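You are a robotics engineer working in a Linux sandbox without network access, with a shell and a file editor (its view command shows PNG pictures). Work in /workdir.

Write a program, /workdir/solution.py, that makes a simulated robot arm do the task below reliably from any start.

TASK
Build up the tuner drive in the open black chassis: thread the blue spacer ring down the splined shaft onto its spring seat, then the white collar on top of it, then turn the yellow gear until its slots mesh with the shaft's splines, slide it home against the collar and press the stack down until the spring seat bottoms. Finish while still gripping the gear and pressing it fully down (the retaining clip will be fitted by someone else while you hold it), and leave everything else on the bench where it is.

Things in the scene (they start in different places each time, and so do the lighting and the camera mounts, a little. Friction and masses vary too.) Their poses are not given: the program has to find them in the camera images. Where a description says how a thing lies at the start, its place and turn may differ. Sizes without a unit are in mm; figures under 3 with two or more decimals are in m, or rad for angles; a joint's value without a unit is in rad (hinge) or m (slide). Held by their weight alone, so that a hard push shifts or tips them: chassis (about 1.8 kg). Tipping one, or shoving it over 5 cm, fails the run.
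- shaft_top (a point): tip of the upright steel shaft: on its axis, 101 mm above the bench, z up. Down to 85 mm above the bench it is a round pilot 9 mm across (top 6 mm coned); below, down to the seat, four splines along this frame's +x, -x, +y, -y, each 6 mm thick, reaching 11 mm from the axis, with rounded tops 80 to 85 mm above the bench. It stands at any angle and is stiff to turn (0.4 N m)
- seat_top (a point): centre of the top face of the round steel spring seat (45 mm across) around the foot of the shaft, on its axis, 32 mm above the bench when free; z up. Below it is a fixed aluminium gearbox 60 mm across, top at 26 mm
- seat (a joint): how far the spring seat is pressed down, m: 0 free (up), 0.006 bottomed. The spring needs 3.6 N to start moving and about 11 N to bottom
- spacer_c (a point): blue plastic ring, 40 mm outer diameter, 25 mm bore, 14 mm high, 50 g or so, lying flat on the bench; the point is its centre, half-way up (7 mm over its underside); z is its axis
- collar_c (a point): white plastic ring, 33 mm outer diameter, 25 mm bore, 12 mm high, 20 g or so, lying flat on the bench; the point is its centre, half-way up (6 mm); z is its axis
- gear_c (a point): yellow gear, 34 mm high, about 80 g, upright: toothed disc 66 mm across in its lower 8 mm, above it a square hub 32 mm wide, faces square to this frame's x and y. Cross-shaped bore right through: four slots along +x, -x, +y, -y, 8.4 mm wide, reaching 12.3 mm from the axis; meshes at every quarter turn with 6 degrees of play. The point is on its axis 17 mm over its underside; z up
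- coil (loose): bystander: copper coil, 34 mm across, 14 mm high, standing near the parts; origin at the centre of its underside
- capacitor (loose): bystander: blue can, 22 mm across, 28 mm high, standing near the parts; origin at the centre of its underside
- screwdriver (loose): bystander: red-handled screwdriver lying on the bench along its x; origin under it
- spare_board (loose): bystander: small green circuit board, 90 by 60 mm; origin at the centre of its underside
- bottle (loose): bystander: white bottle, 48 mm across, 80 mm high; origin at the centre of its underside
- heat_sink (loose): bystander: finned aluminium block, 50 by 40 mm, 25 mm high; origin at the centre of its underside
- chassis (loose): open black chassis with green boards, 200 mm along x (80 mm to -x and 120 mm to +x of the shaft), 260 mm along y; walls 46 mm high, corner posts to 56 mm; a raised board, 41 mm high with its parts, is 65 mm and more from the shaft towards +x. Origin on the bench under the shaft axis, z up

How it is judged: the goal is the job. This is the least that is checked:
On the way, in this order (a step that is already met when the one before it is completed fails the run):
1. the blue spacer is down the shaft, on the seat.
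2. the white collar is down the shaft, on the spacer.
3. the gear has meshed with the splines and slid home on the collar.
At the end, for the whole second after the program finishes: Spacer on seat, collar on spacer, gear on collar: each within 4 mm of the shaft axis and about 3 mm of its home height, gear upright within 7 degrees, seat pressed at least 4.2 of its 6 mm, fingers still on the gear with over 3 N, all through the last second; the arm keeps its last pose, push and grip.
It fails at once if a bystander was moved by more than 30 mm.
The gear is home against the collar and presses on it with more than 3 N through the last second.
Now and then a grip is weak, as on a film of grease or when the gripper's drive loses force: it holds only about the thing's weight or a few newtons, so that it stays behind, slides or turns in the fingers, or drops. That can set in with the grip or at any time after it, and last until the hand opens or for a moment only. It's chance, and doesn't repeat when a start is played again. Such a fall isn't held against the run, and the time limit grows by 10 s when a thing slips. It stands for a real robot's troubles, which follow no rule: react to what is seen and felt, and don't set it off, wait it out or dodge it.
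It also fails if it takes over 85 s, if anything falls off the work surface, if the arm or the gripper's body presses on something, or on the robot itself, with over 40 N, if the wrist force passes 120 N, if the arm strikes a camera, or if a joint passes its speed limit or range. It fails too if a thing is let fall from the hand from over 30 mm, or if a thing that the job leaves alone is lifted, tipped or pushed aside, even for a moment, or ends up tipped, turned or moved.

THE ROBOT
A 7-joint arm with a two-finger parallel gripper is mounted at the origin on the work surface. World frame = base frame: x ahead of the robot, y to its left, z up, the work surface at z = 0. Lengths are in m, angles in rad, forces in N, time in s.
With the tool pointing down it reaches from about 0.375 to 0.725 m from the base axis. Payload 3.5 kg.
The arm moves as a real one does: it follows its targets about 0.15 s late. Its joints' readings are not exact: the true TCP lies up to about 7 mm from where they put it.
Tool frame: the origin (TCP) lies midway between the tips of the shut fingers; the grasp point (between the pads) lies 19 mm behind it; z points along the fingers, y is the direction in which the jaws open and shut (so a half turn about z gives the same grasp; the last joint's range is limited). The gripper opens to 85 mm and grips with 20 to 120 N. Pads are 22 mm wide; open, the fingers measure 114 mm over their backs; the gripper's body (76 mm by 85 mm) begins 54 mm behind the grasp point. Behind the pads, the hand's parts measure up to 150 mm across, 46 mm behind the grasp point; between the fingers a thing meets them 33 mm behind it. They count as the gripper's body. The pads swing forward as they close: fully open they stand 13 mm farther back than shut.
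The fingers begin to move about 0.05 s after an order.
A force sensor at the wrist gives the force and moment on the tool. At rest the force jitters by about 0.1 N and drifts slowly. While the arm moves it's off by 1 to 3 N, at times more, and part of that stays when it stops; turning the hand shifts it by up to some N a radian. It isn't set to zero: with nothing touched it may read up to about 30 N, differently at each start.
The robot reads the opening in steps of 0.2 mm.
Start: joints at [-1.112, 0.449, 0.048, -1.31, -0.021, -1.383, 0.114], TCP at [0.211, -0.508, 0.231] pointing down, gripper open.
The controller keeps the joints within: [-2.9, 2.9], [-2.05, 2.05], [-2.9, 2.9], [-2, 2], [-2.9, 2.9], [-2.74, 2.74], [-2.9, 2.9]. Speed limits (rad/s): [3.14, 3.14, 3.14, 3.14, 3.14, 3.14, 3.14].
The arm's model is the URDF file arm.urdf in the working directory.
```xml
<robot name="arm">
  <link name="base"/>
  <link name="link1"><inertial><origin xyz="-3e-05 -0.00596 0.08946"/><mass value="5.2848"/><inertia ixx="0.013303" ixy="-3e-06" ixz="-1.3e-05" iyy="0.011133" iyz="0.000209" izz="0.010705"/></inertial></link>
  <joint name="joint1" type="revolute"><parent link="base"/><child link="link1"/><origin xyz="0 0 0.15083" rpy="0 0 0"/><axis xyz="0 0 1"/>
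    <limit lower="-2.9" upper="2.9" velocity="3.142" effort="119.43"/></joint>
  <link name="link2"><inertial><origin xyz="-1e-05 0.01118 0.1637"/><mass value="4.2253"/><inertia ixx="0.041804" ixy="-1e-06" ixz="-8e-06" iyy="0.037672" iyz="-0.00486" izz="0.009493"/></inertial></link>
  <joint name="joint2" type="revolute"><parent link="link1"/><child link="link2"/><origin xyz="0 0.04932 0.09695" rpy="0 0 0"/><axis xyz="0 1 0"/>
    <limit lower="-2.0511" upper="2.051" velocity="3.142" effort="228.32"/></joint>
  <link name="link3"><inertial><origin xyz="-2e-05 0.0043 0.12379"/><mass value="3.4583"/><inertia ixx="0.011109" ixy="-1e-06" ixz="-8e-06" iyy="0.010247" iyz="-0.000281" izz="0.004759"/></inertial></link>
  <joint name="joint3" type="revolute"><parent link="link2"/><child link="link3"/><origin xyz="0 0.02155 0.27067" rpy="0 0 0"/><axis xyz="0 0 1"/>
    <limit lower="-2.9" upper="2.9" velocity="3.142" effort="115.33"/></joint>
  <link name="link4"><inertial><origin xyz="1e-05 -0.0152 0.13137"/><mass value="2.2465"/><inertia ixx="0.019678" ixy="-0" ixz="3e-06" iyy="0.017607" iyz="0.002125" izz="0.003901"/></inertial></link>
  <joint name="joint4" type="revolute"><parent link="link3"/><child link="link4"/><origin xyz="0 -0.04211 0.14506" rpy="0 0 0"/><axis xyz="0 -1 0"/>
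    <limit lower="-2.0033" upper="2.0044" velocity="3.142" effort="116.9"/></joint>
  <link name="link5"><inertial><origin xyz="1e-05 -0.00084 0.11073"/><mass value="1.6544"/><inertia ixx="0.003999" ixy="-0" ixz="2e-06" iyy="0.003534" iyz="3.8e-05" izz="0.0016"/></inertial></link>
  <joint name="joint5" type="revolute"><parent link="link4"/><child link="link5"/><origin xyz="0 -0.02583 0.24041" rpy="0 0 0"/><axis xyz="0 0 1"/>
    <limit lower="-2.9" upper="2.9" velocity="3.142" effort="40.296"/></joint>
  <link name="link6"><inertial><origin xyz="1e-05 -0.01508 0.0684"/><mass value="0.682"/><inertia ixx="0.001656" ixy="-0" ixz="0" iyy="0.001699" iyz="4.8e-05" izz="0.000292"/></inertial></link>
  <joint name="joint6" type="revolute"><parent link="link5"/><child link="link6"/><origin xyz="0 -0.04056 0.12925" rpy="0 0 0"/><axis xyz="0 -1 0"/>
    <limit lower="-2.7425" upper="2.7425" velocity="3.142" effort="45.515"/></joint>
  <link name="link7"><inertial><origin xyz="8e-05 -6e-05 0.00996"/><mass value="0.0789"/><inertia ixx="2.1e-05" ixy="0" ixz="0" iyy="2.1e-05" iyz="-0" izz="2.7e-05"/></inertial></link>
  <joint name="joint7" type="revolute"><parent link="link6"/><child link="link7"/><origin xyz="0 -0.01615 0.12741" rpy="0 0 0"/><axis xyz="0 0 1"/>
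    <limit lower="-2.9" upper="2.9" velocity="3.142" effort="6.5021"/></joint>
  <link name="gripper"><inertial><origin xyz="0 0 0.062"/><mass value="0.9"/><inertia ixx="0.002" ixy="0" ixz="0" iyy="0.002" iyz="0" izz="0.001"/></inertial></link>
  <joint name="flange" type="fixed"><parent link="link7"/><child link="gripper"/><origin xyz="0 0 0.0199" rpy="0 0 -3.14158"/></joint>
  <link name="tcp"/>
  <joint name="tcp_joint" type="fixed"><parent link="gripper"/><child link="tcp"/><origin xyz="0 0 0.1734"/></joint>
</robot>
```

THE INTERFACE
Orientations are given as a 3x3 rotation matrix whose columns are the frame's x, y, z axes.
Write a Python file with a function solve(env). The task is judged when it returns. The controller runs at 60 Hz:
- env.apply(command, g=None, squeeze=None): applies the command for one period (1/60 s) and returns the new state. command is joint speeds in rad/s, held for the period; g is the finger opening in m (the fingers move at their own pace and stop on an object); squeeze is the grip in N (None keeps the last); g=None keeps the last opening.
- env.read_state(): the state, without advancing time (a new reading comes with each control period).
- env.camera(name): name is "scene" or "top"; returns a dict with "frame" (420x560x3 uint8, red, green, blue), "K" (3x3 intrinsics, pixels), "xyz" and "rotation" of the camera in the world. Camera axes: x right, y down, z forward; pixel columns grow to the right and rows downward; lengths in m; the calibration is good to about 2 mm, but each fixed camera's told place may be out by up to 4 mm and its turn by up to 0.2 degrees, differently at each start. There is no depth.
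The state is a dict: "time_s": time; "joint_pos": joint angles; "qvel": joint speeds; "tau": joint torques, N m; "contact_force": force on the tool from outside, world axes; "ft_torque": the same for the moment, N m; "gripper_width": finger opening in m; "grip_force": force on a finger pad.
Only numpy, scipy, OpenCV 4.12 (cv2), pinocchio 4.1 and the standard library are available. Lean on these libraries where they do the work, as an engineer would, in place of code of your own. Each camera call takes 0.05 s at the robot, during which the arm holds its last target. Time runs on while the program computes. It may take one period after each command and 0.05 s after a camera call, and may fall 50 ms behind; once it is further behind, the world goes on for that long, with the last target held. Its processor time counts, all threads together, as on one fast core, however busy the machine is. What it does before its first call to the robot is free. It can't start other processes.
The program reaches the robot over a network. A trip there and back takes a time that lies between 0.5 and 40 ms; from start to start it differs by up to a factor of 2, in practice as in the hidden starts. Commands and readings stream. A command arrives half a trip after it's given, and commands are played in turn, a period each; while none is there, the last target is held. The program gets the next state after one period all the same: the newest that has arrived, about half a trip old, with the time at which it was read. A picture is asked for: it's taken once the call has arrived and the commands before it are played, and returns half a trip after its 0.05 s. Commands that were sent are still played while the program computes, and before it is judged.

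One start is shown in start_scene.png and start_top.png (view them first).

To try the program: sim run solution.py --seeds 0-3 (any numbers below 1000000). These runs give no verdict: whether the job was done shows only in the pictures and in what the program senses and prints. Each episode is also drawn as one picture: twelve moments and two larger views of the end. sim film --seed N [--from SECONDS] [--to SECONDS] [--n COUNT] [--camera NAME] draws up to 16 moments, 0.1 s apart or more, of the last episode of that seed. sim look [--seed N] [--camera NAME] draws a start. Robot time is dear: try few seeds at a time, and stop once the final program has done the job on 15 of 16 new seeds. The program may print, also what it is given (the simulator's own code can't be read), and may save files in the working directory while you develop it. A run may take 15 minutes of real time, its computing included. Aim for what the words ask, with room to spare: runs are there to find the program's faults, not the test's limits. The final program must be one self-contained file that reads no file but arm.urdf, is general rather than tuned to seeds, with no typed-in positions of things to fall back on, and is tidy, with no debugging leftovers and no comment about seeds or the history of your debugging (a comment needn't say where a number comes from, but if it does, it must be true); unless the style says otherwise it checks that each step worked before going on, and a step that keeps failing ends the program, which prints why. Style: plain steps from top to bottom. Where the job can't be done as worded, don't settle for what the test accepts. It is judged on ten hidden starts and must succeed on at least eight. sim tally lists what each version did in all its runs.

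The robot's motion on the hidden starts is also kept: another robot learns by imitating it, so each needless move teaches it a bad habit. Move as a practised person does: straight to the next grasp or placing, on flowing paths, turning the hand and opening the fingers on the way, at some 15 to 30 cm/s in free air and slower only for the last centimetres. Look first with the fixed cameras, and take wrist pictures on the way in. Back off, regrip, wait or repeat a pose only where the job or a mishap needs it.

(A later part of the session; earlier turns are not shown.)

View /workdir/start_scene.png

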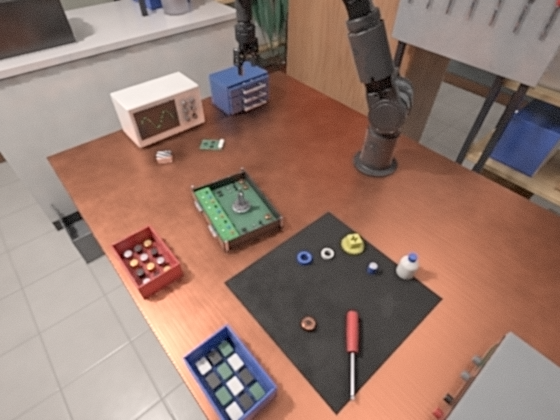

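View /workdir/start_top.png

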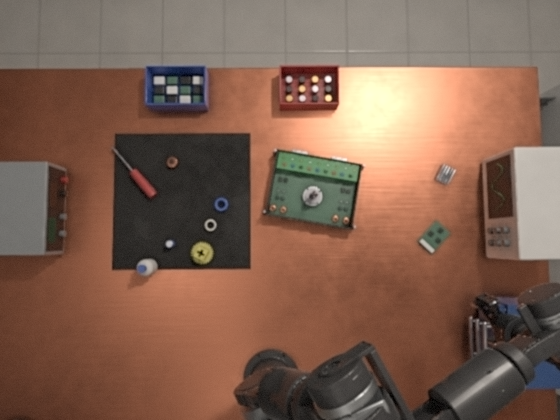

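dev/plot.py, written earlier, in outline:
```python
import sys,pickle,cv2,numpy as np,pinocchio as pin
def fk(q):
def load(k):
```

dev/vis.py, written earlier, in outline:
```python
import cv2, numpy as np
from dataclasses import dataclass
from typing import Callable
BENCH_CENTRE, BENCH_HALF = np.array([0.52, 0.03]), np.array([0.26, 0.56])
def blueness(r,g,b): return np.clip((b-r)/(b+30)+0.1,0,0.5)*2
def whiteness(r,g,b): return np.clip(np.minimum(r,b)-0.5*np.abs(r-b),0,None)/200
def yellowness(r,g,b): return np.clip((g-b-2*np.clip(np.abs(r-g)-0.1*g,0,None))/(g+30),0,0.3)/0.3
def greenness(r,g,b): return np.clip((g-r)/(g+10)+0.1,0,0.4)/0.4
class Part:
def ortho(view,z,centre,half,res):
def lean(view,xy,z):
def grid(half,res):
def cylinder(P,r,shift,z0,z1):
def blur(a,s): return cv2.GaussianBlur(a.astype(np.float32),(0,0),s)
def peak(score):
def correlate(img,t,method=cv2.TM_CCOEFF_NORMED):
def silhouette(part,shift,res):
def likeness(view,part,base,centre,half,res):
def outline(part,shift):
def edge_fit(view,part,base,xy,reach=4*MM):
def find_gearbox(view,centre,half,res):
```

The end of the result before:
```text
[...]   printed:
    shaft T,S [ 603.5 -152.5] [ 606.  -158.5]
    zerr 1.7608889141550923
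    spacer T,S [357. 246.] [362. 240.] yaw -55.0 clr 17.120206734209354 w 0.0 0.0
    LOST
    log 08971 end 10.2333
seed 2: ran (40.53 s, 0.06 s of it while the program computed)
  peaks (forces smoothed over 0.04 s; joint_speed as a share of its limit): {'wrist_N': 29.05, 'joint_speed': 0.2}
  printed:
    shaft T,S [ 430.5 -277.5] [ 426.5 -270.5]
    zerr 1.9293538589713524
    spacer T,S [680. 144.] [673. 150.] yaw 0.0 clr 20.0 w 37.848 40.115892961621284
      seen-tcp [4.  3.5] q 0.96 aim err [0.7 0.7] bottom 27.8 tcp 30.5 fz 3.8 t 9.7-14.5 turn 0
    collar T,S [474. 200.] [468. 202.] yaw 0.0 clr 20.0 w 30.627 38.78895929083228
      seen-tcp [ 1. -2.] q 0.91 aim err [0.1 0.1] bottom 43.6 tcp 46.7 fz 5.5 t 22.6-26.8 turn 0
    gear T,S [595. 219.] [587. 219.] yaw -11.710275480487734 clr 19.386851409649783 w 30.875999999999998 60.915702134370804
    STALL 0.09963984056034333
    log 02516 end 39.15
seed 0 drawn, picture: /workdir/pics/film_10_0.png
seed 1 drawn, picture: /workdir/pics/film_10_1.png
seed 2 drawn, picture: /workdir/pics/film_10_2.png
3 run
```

```bash
cd /workdir; python dev/plot.py 33490; cp data/p.png data/p0.png; python dev/plot.py 08971; cat > dev/crops.py <<'E'
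import sys;sys.path.insert(0,'dev')
from plot import *
rows=[]
for k in sys.argv[1:]:
    d,pics=load(k); r=[]
    for n,i,v in pics:
        if n!='scene' or i==0: continue
        P=v['K']@v['rotation'].T@(d['m'][i-1][:3]/1e3-v['xyz']); u,w=(P[:2]/P[2]).astype(int)
        r.append(cv2.resize(v['frame'][w-25:w+25,u-20:u+20],None,fx=5,fy=5,interpolation=cv2.INTER_CUBIC))
    rows.append(np.hstack((r+[r[0]*0]*9)[:9]))
cv2.imwrite('data/z1.png',np.vstack(rows)[:,:,::-1])
E
python dev/crops.py 33490 08971 02516
```

View /workdir/data/p0.png

View /workdir/data/p.png

View /workdir/data/z1.png

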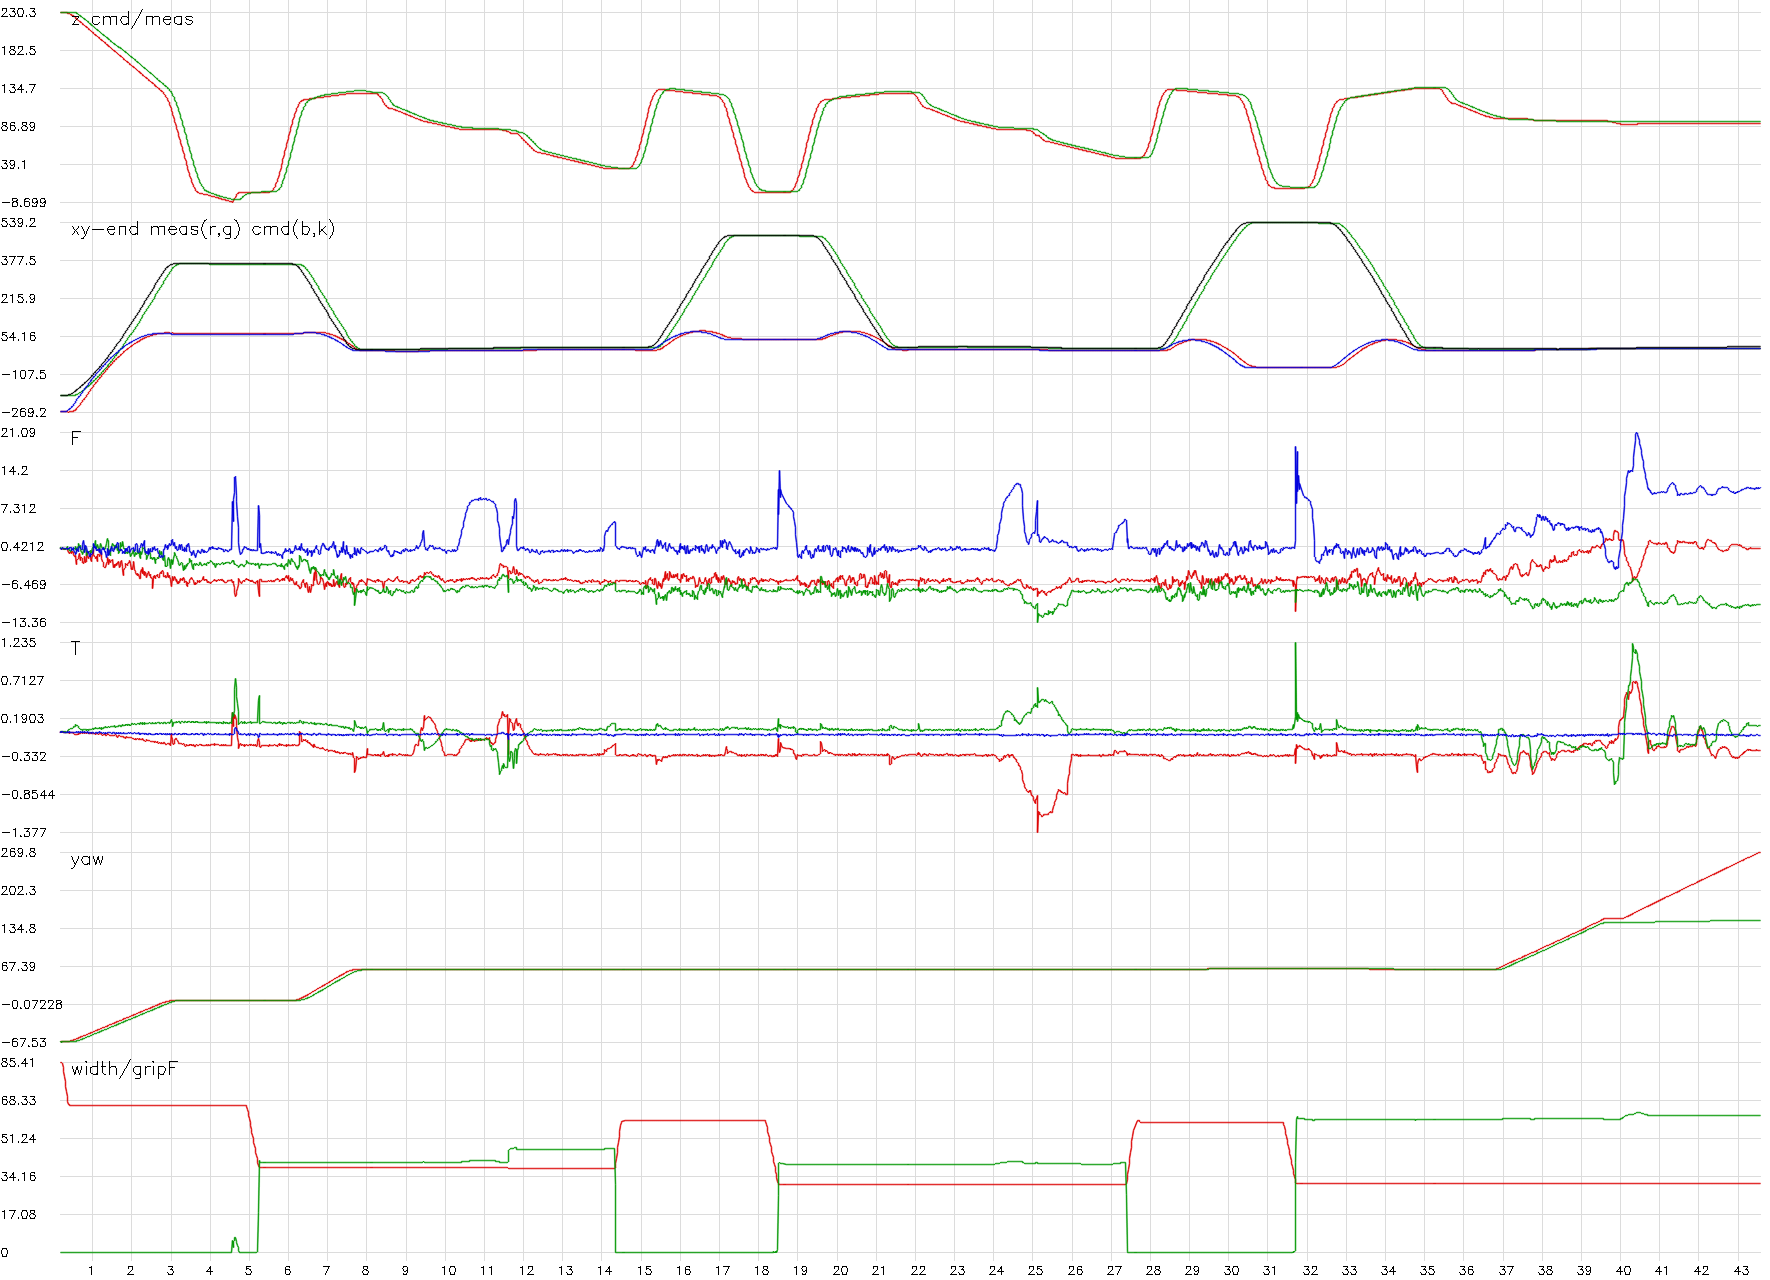

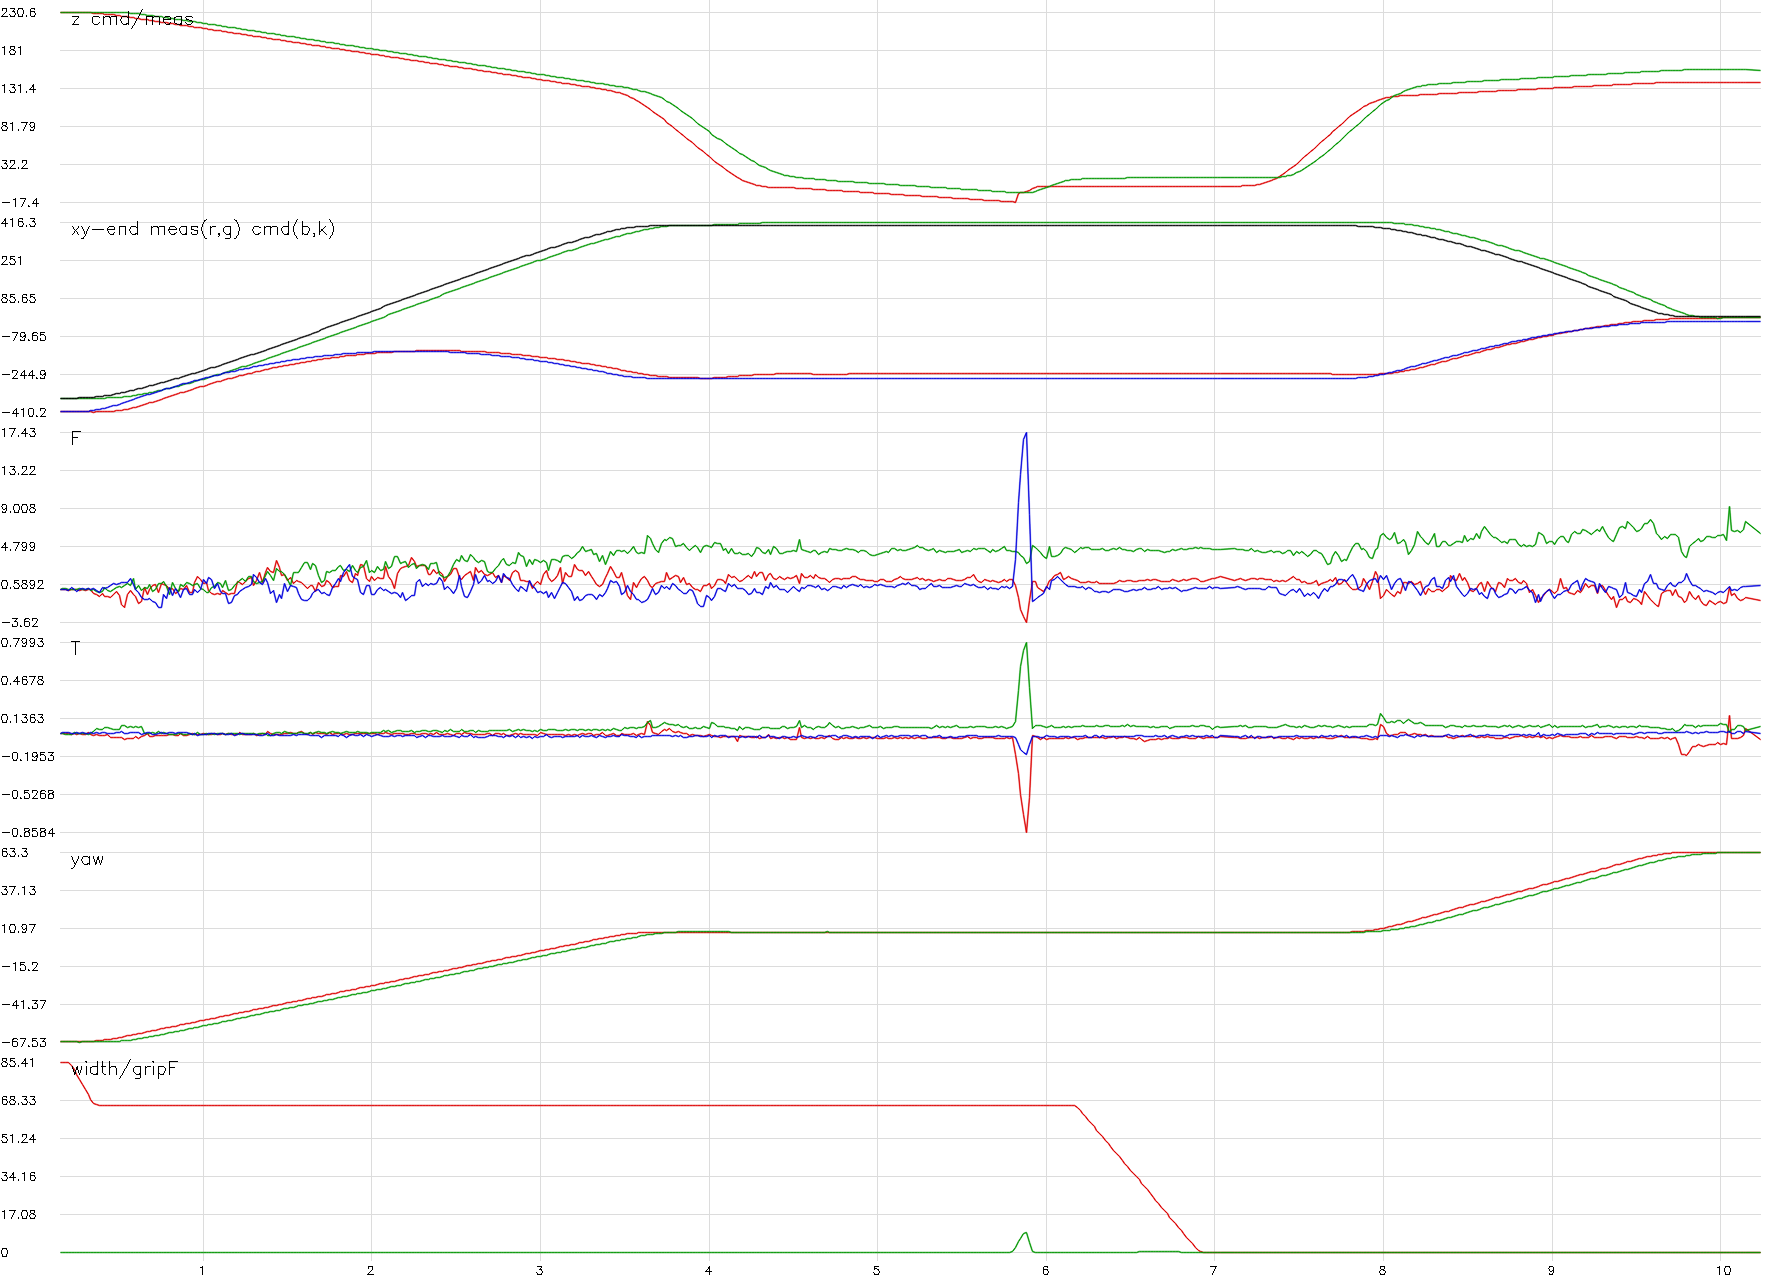

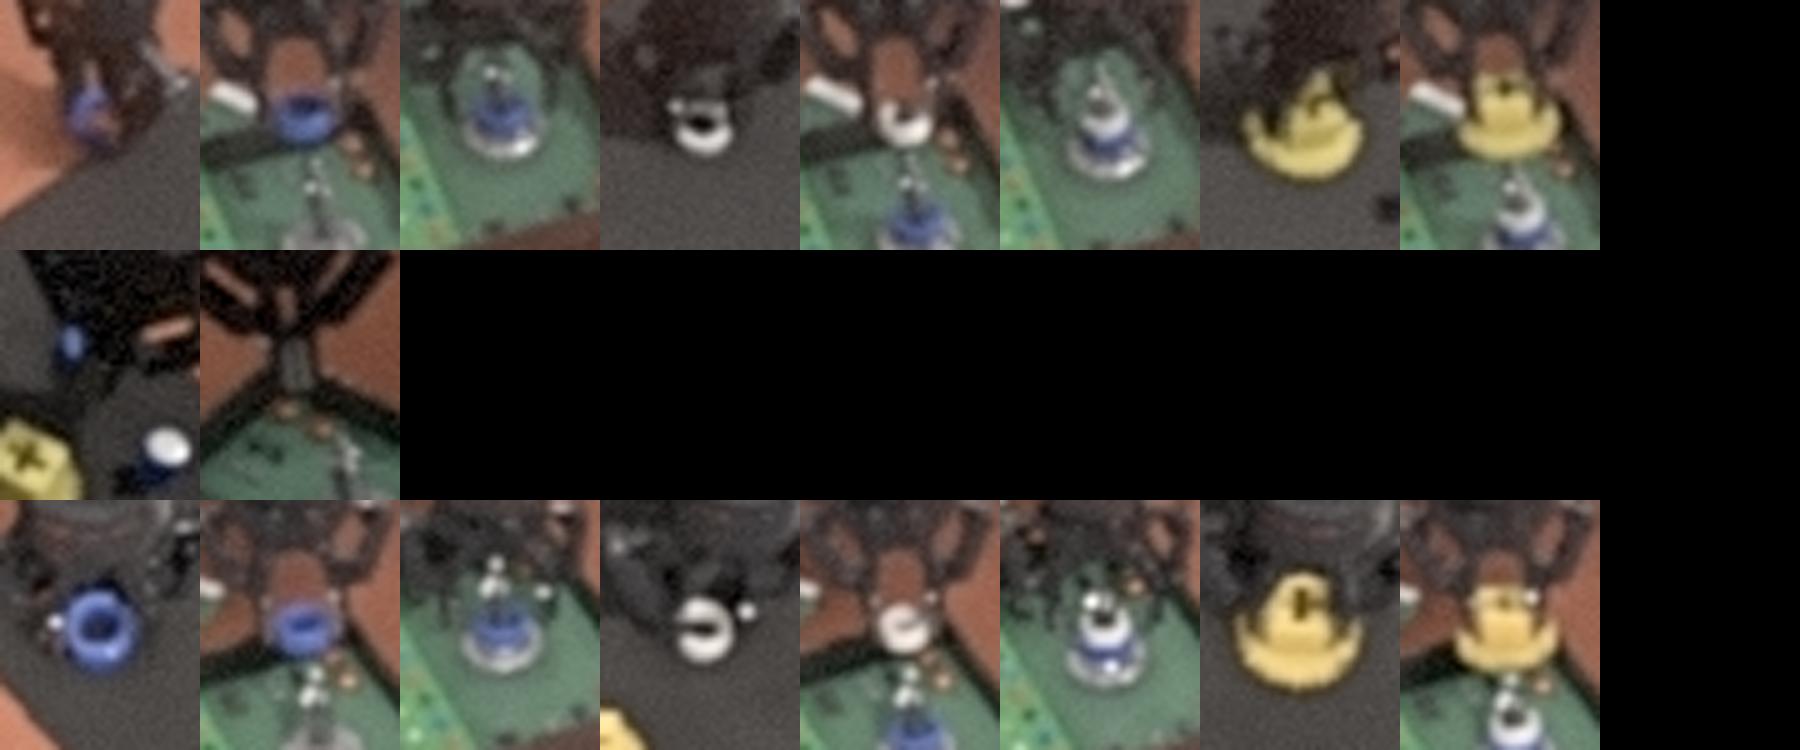

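```bash
cd /workdir; cat > dev/v8.py <<'E'
import sys;sys.path.insert(0,'dev')
from plot import *
from scipy.optimize import minimize
np.set_printoptions(precision=3,suppress=True,linewidth=200)
def F(q):
    pin.framesForwardKinematics(m,D,np.array(q));return D.oMf[fid].copy()
for z in (0.003,.06,.13):
  for q3 in (-.9,-.6,-.3,0,.3,.6,.9):
    r=minimize(lambda q:F(q).translation[0],[-q3,.6,q3,-1.9,0,-.7,0],constraints={'type':'eq','fun':lambda q:np.r_[F(q).translation[1:]-[0,z],F(q).rotation[:2,2],q[2]-q3]},bounds=[(-3,3)]*3+[(-1.99,0)]+[(-2.7,2.7)]*3,method='SLSQP')
    print(z,q3,'%.3f'%r.fun,r.x)
for k in ('33490','02516','08971'):
    d,_=load(k); y=np.radians(d['m'][:,3]); s=(d['t']<3.5)|((d['t']>6.3)&(d['t']<8.3))
    A=np.c_[np.ones(len(y)),np.cos(y),np.sin(y)]
    for n in 'FT':
        c=np.linalg.lstsq(A[s],d[n][s],rcond=None)[0]; print(k,n,c.T.ravel(),(A@c-d[n])[s].std(0))
    z=d['T'][:,0]+1j*d['T'][:,1]; A=np.c_[np.ones(len(y)),np.exp(1j*y)]; c=np.linalg.lstsq(A[s],z[s],rcond=None)[0]; print(c,(A@c-z)[s].std())
E
python dev/v8.py; python dev/plot.py 33490 35.5 41
cat > dev/held.py <<'E'
import sys;sys.path.insert(0,'dev')
from plot import *; from vis import *
rows=[]
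for k in sys.argv[1:]:
    d,pics=load(k); r=[]; P=[p for p in pics if p[0]=='scene' and p[1]]
    for j,part in enumerate((SPACER,COLLAR,GEAR)):
        hang=d['m'][P[3*j][1]-1][2]/1e3; _,i,v=P[3*j+1]; at=d['m'][i][:3]/1e3
        im,c=ortho(v,at[2]-hang+part.rim,at,.06,.00025); im=im.astype('u1').copy()
        cv2.drawMarker(im,(240,240),(255,0,0))
        sc,c2=likeness(v,part,at[2]-hang,at,part.radius+.025,.5*MM); seen=c2+peak(sc)[0]*.5*MM
        for col,x in (((0,255,0),seen),((255,0,255),edge_fit(v,part,at[2]-hang,seen,.007))):
            print(k,part.name,(x-at[:2])*1e3)
            for p in outline(part,lean(v,at,at[2]))[0]: cv2.circle(im,tuple(((x+p-c)/.00025).astype(int)[::-1]),1,col,-1)
        r.append(im)
    rows.append(np.hstack(r))
cv2.imwrite('data/z1.png',np.vstack(rows)[:,:,::-1])
E
python dev/held.py 33490 02516
```

View /workdir/data/z1.png

View /workdir/data/p.png

```text
0.003 -0.9 0.344 [ 0.79   0.788 -0.9   -1.99   0.874 -0.81   0.   ]
0.003 -0.6 0.369 [ 0.603  0.621 -0.6   -1.99   0.54  -0.692 -0.   ]
0.003 -0.3 0.397 [ 0.373  0.53  -0.3   -1.99   0.247 -0.656  0.   ]
0.003 0 0.426 [ 0.127  0.488  0.    -1.99   0.    -0.663 -0.   ]
0.003 0.3 0.454 [-0.12   0.483  0.3   -1.99  -0.215 -0.699  0.   ]
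0.003 0.6 0.479 [-0.358  0.512  0.6   -1.99  -0.413 -0.761 -0.   ]
0.003 0.9 0.501 [-0.58   0.585  0.9   -1.99  -0.608 -0.859  0.   ]
0.06 -0.9 0.339 [ 0.848  0.591 -0.9   -1.99   0.616 -0.857  0.   ]
0.06 -0.6 0.362 [ 0.636  0.454 -0.6   -1.99   0.353 -0.8   -0.   ]
0.06 -0.3 0.387 [ 0.388  0.383 -0.3   -1.99   0.156 -0.79  -0.   ]
0.06 0 0.412 [ 0.131  0.351  0.    -1.99   0.    -0.8   -0.   ]
0.06 0.3 0.437 [-0.122  0.347  0.3   -1.99  -0.137 -0.824  0.   ]
0.06 0.6 0.460 [-0.364  0.369  0.6   -1.99  -0.272 -0.861 -0.   ]
0.06 0.9 0.482 [-0.591  0.426  0.9   -1.99  -0.418 -0.921  0.   ]
0.13 -0.9 0.321 [ 0.966  0.318 -0.9   -1.99   0.301 -0.971 -0.   ]
0.13 -0.6 0.340 [ 0.704  0.232 -0.6   -1.99   0.159 -0.965  0.   ]
0.13 -0.3 0.360 [ 0.421  0.191 -0.3   -1.99   0.068 -0.97  -0.   ]
0.13 0 0.382 [ 0.141  0.174  0.    -1.99  -0.    -0.978 -0.   ]
0.13 0.3 0.405 [-0.129  0.171  0.3   -1.99  -0.06  -0.989  0.   ]
0.13 0.6 0.426 [-0.386  0.184  0.6   -1.99  -0.123 -1.003 -0.   ]
0.13 0.9 0.446 [-0.628  0.215  0.9   -1.99  -0.197 -1.025  0.   ]
33490 F [  1.457  -3.505  -2.796   0.792   3.425  -4.412 -11.176   0.553  -0.16 ] [0.71  0.644 0.617]
33490 T [-0.005  0.068 -0.181 -0.055  0.162  0.005  0.045 -0.013 -0.019] [0.03  0.018 0.005]
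[0.039-0.064j 0.011+0.175j] 0.03711223168239748
02516 F [-1.318  0.851 -0.634 -1.92   0.851  1.105 -9.11  -0.292 -0.215] [0.68  0.71  0.762]
02516 T [ 0.021  0.124  0.018  0.009 -0.034  0.126  0.013 -0.018 -0.029] [0.019 0.014 0.006]
[0.018-0.j   0.126-0.02j] 0.02427606753293519
08971 F [-4.464  6.63  -2.481 -4.136  2.02   2.896 -3.187  0.633 -0.103] [0.618 0.573 0.712]
08971 T [-0.1    0.097 -0.066  0.173 -0.124  0.114  0.032 -0.057  0.004] [0.014 0.016 0.006]
[-0.043+0.021j  0.041+0.033j] 0.026133950175467713
33490 spacer [-2.5 -3.5]
33490 spacer [ -6.  -10.5]
33490 collar [-6. -8.]
33490 collar [-4.5 -7. ]
33490 gear [-2.5 -4. ]
33490 gear [-9.5 -9.5]
02516 spacer [4.  3.5]
02516 spacer [1.  0.5]
02516 collar [ 1. -2.]
02516 collar [ 0.5 -1. ]
02516 gear [ 9.5 10.5]
02516 gear [2.5 3.5]
```

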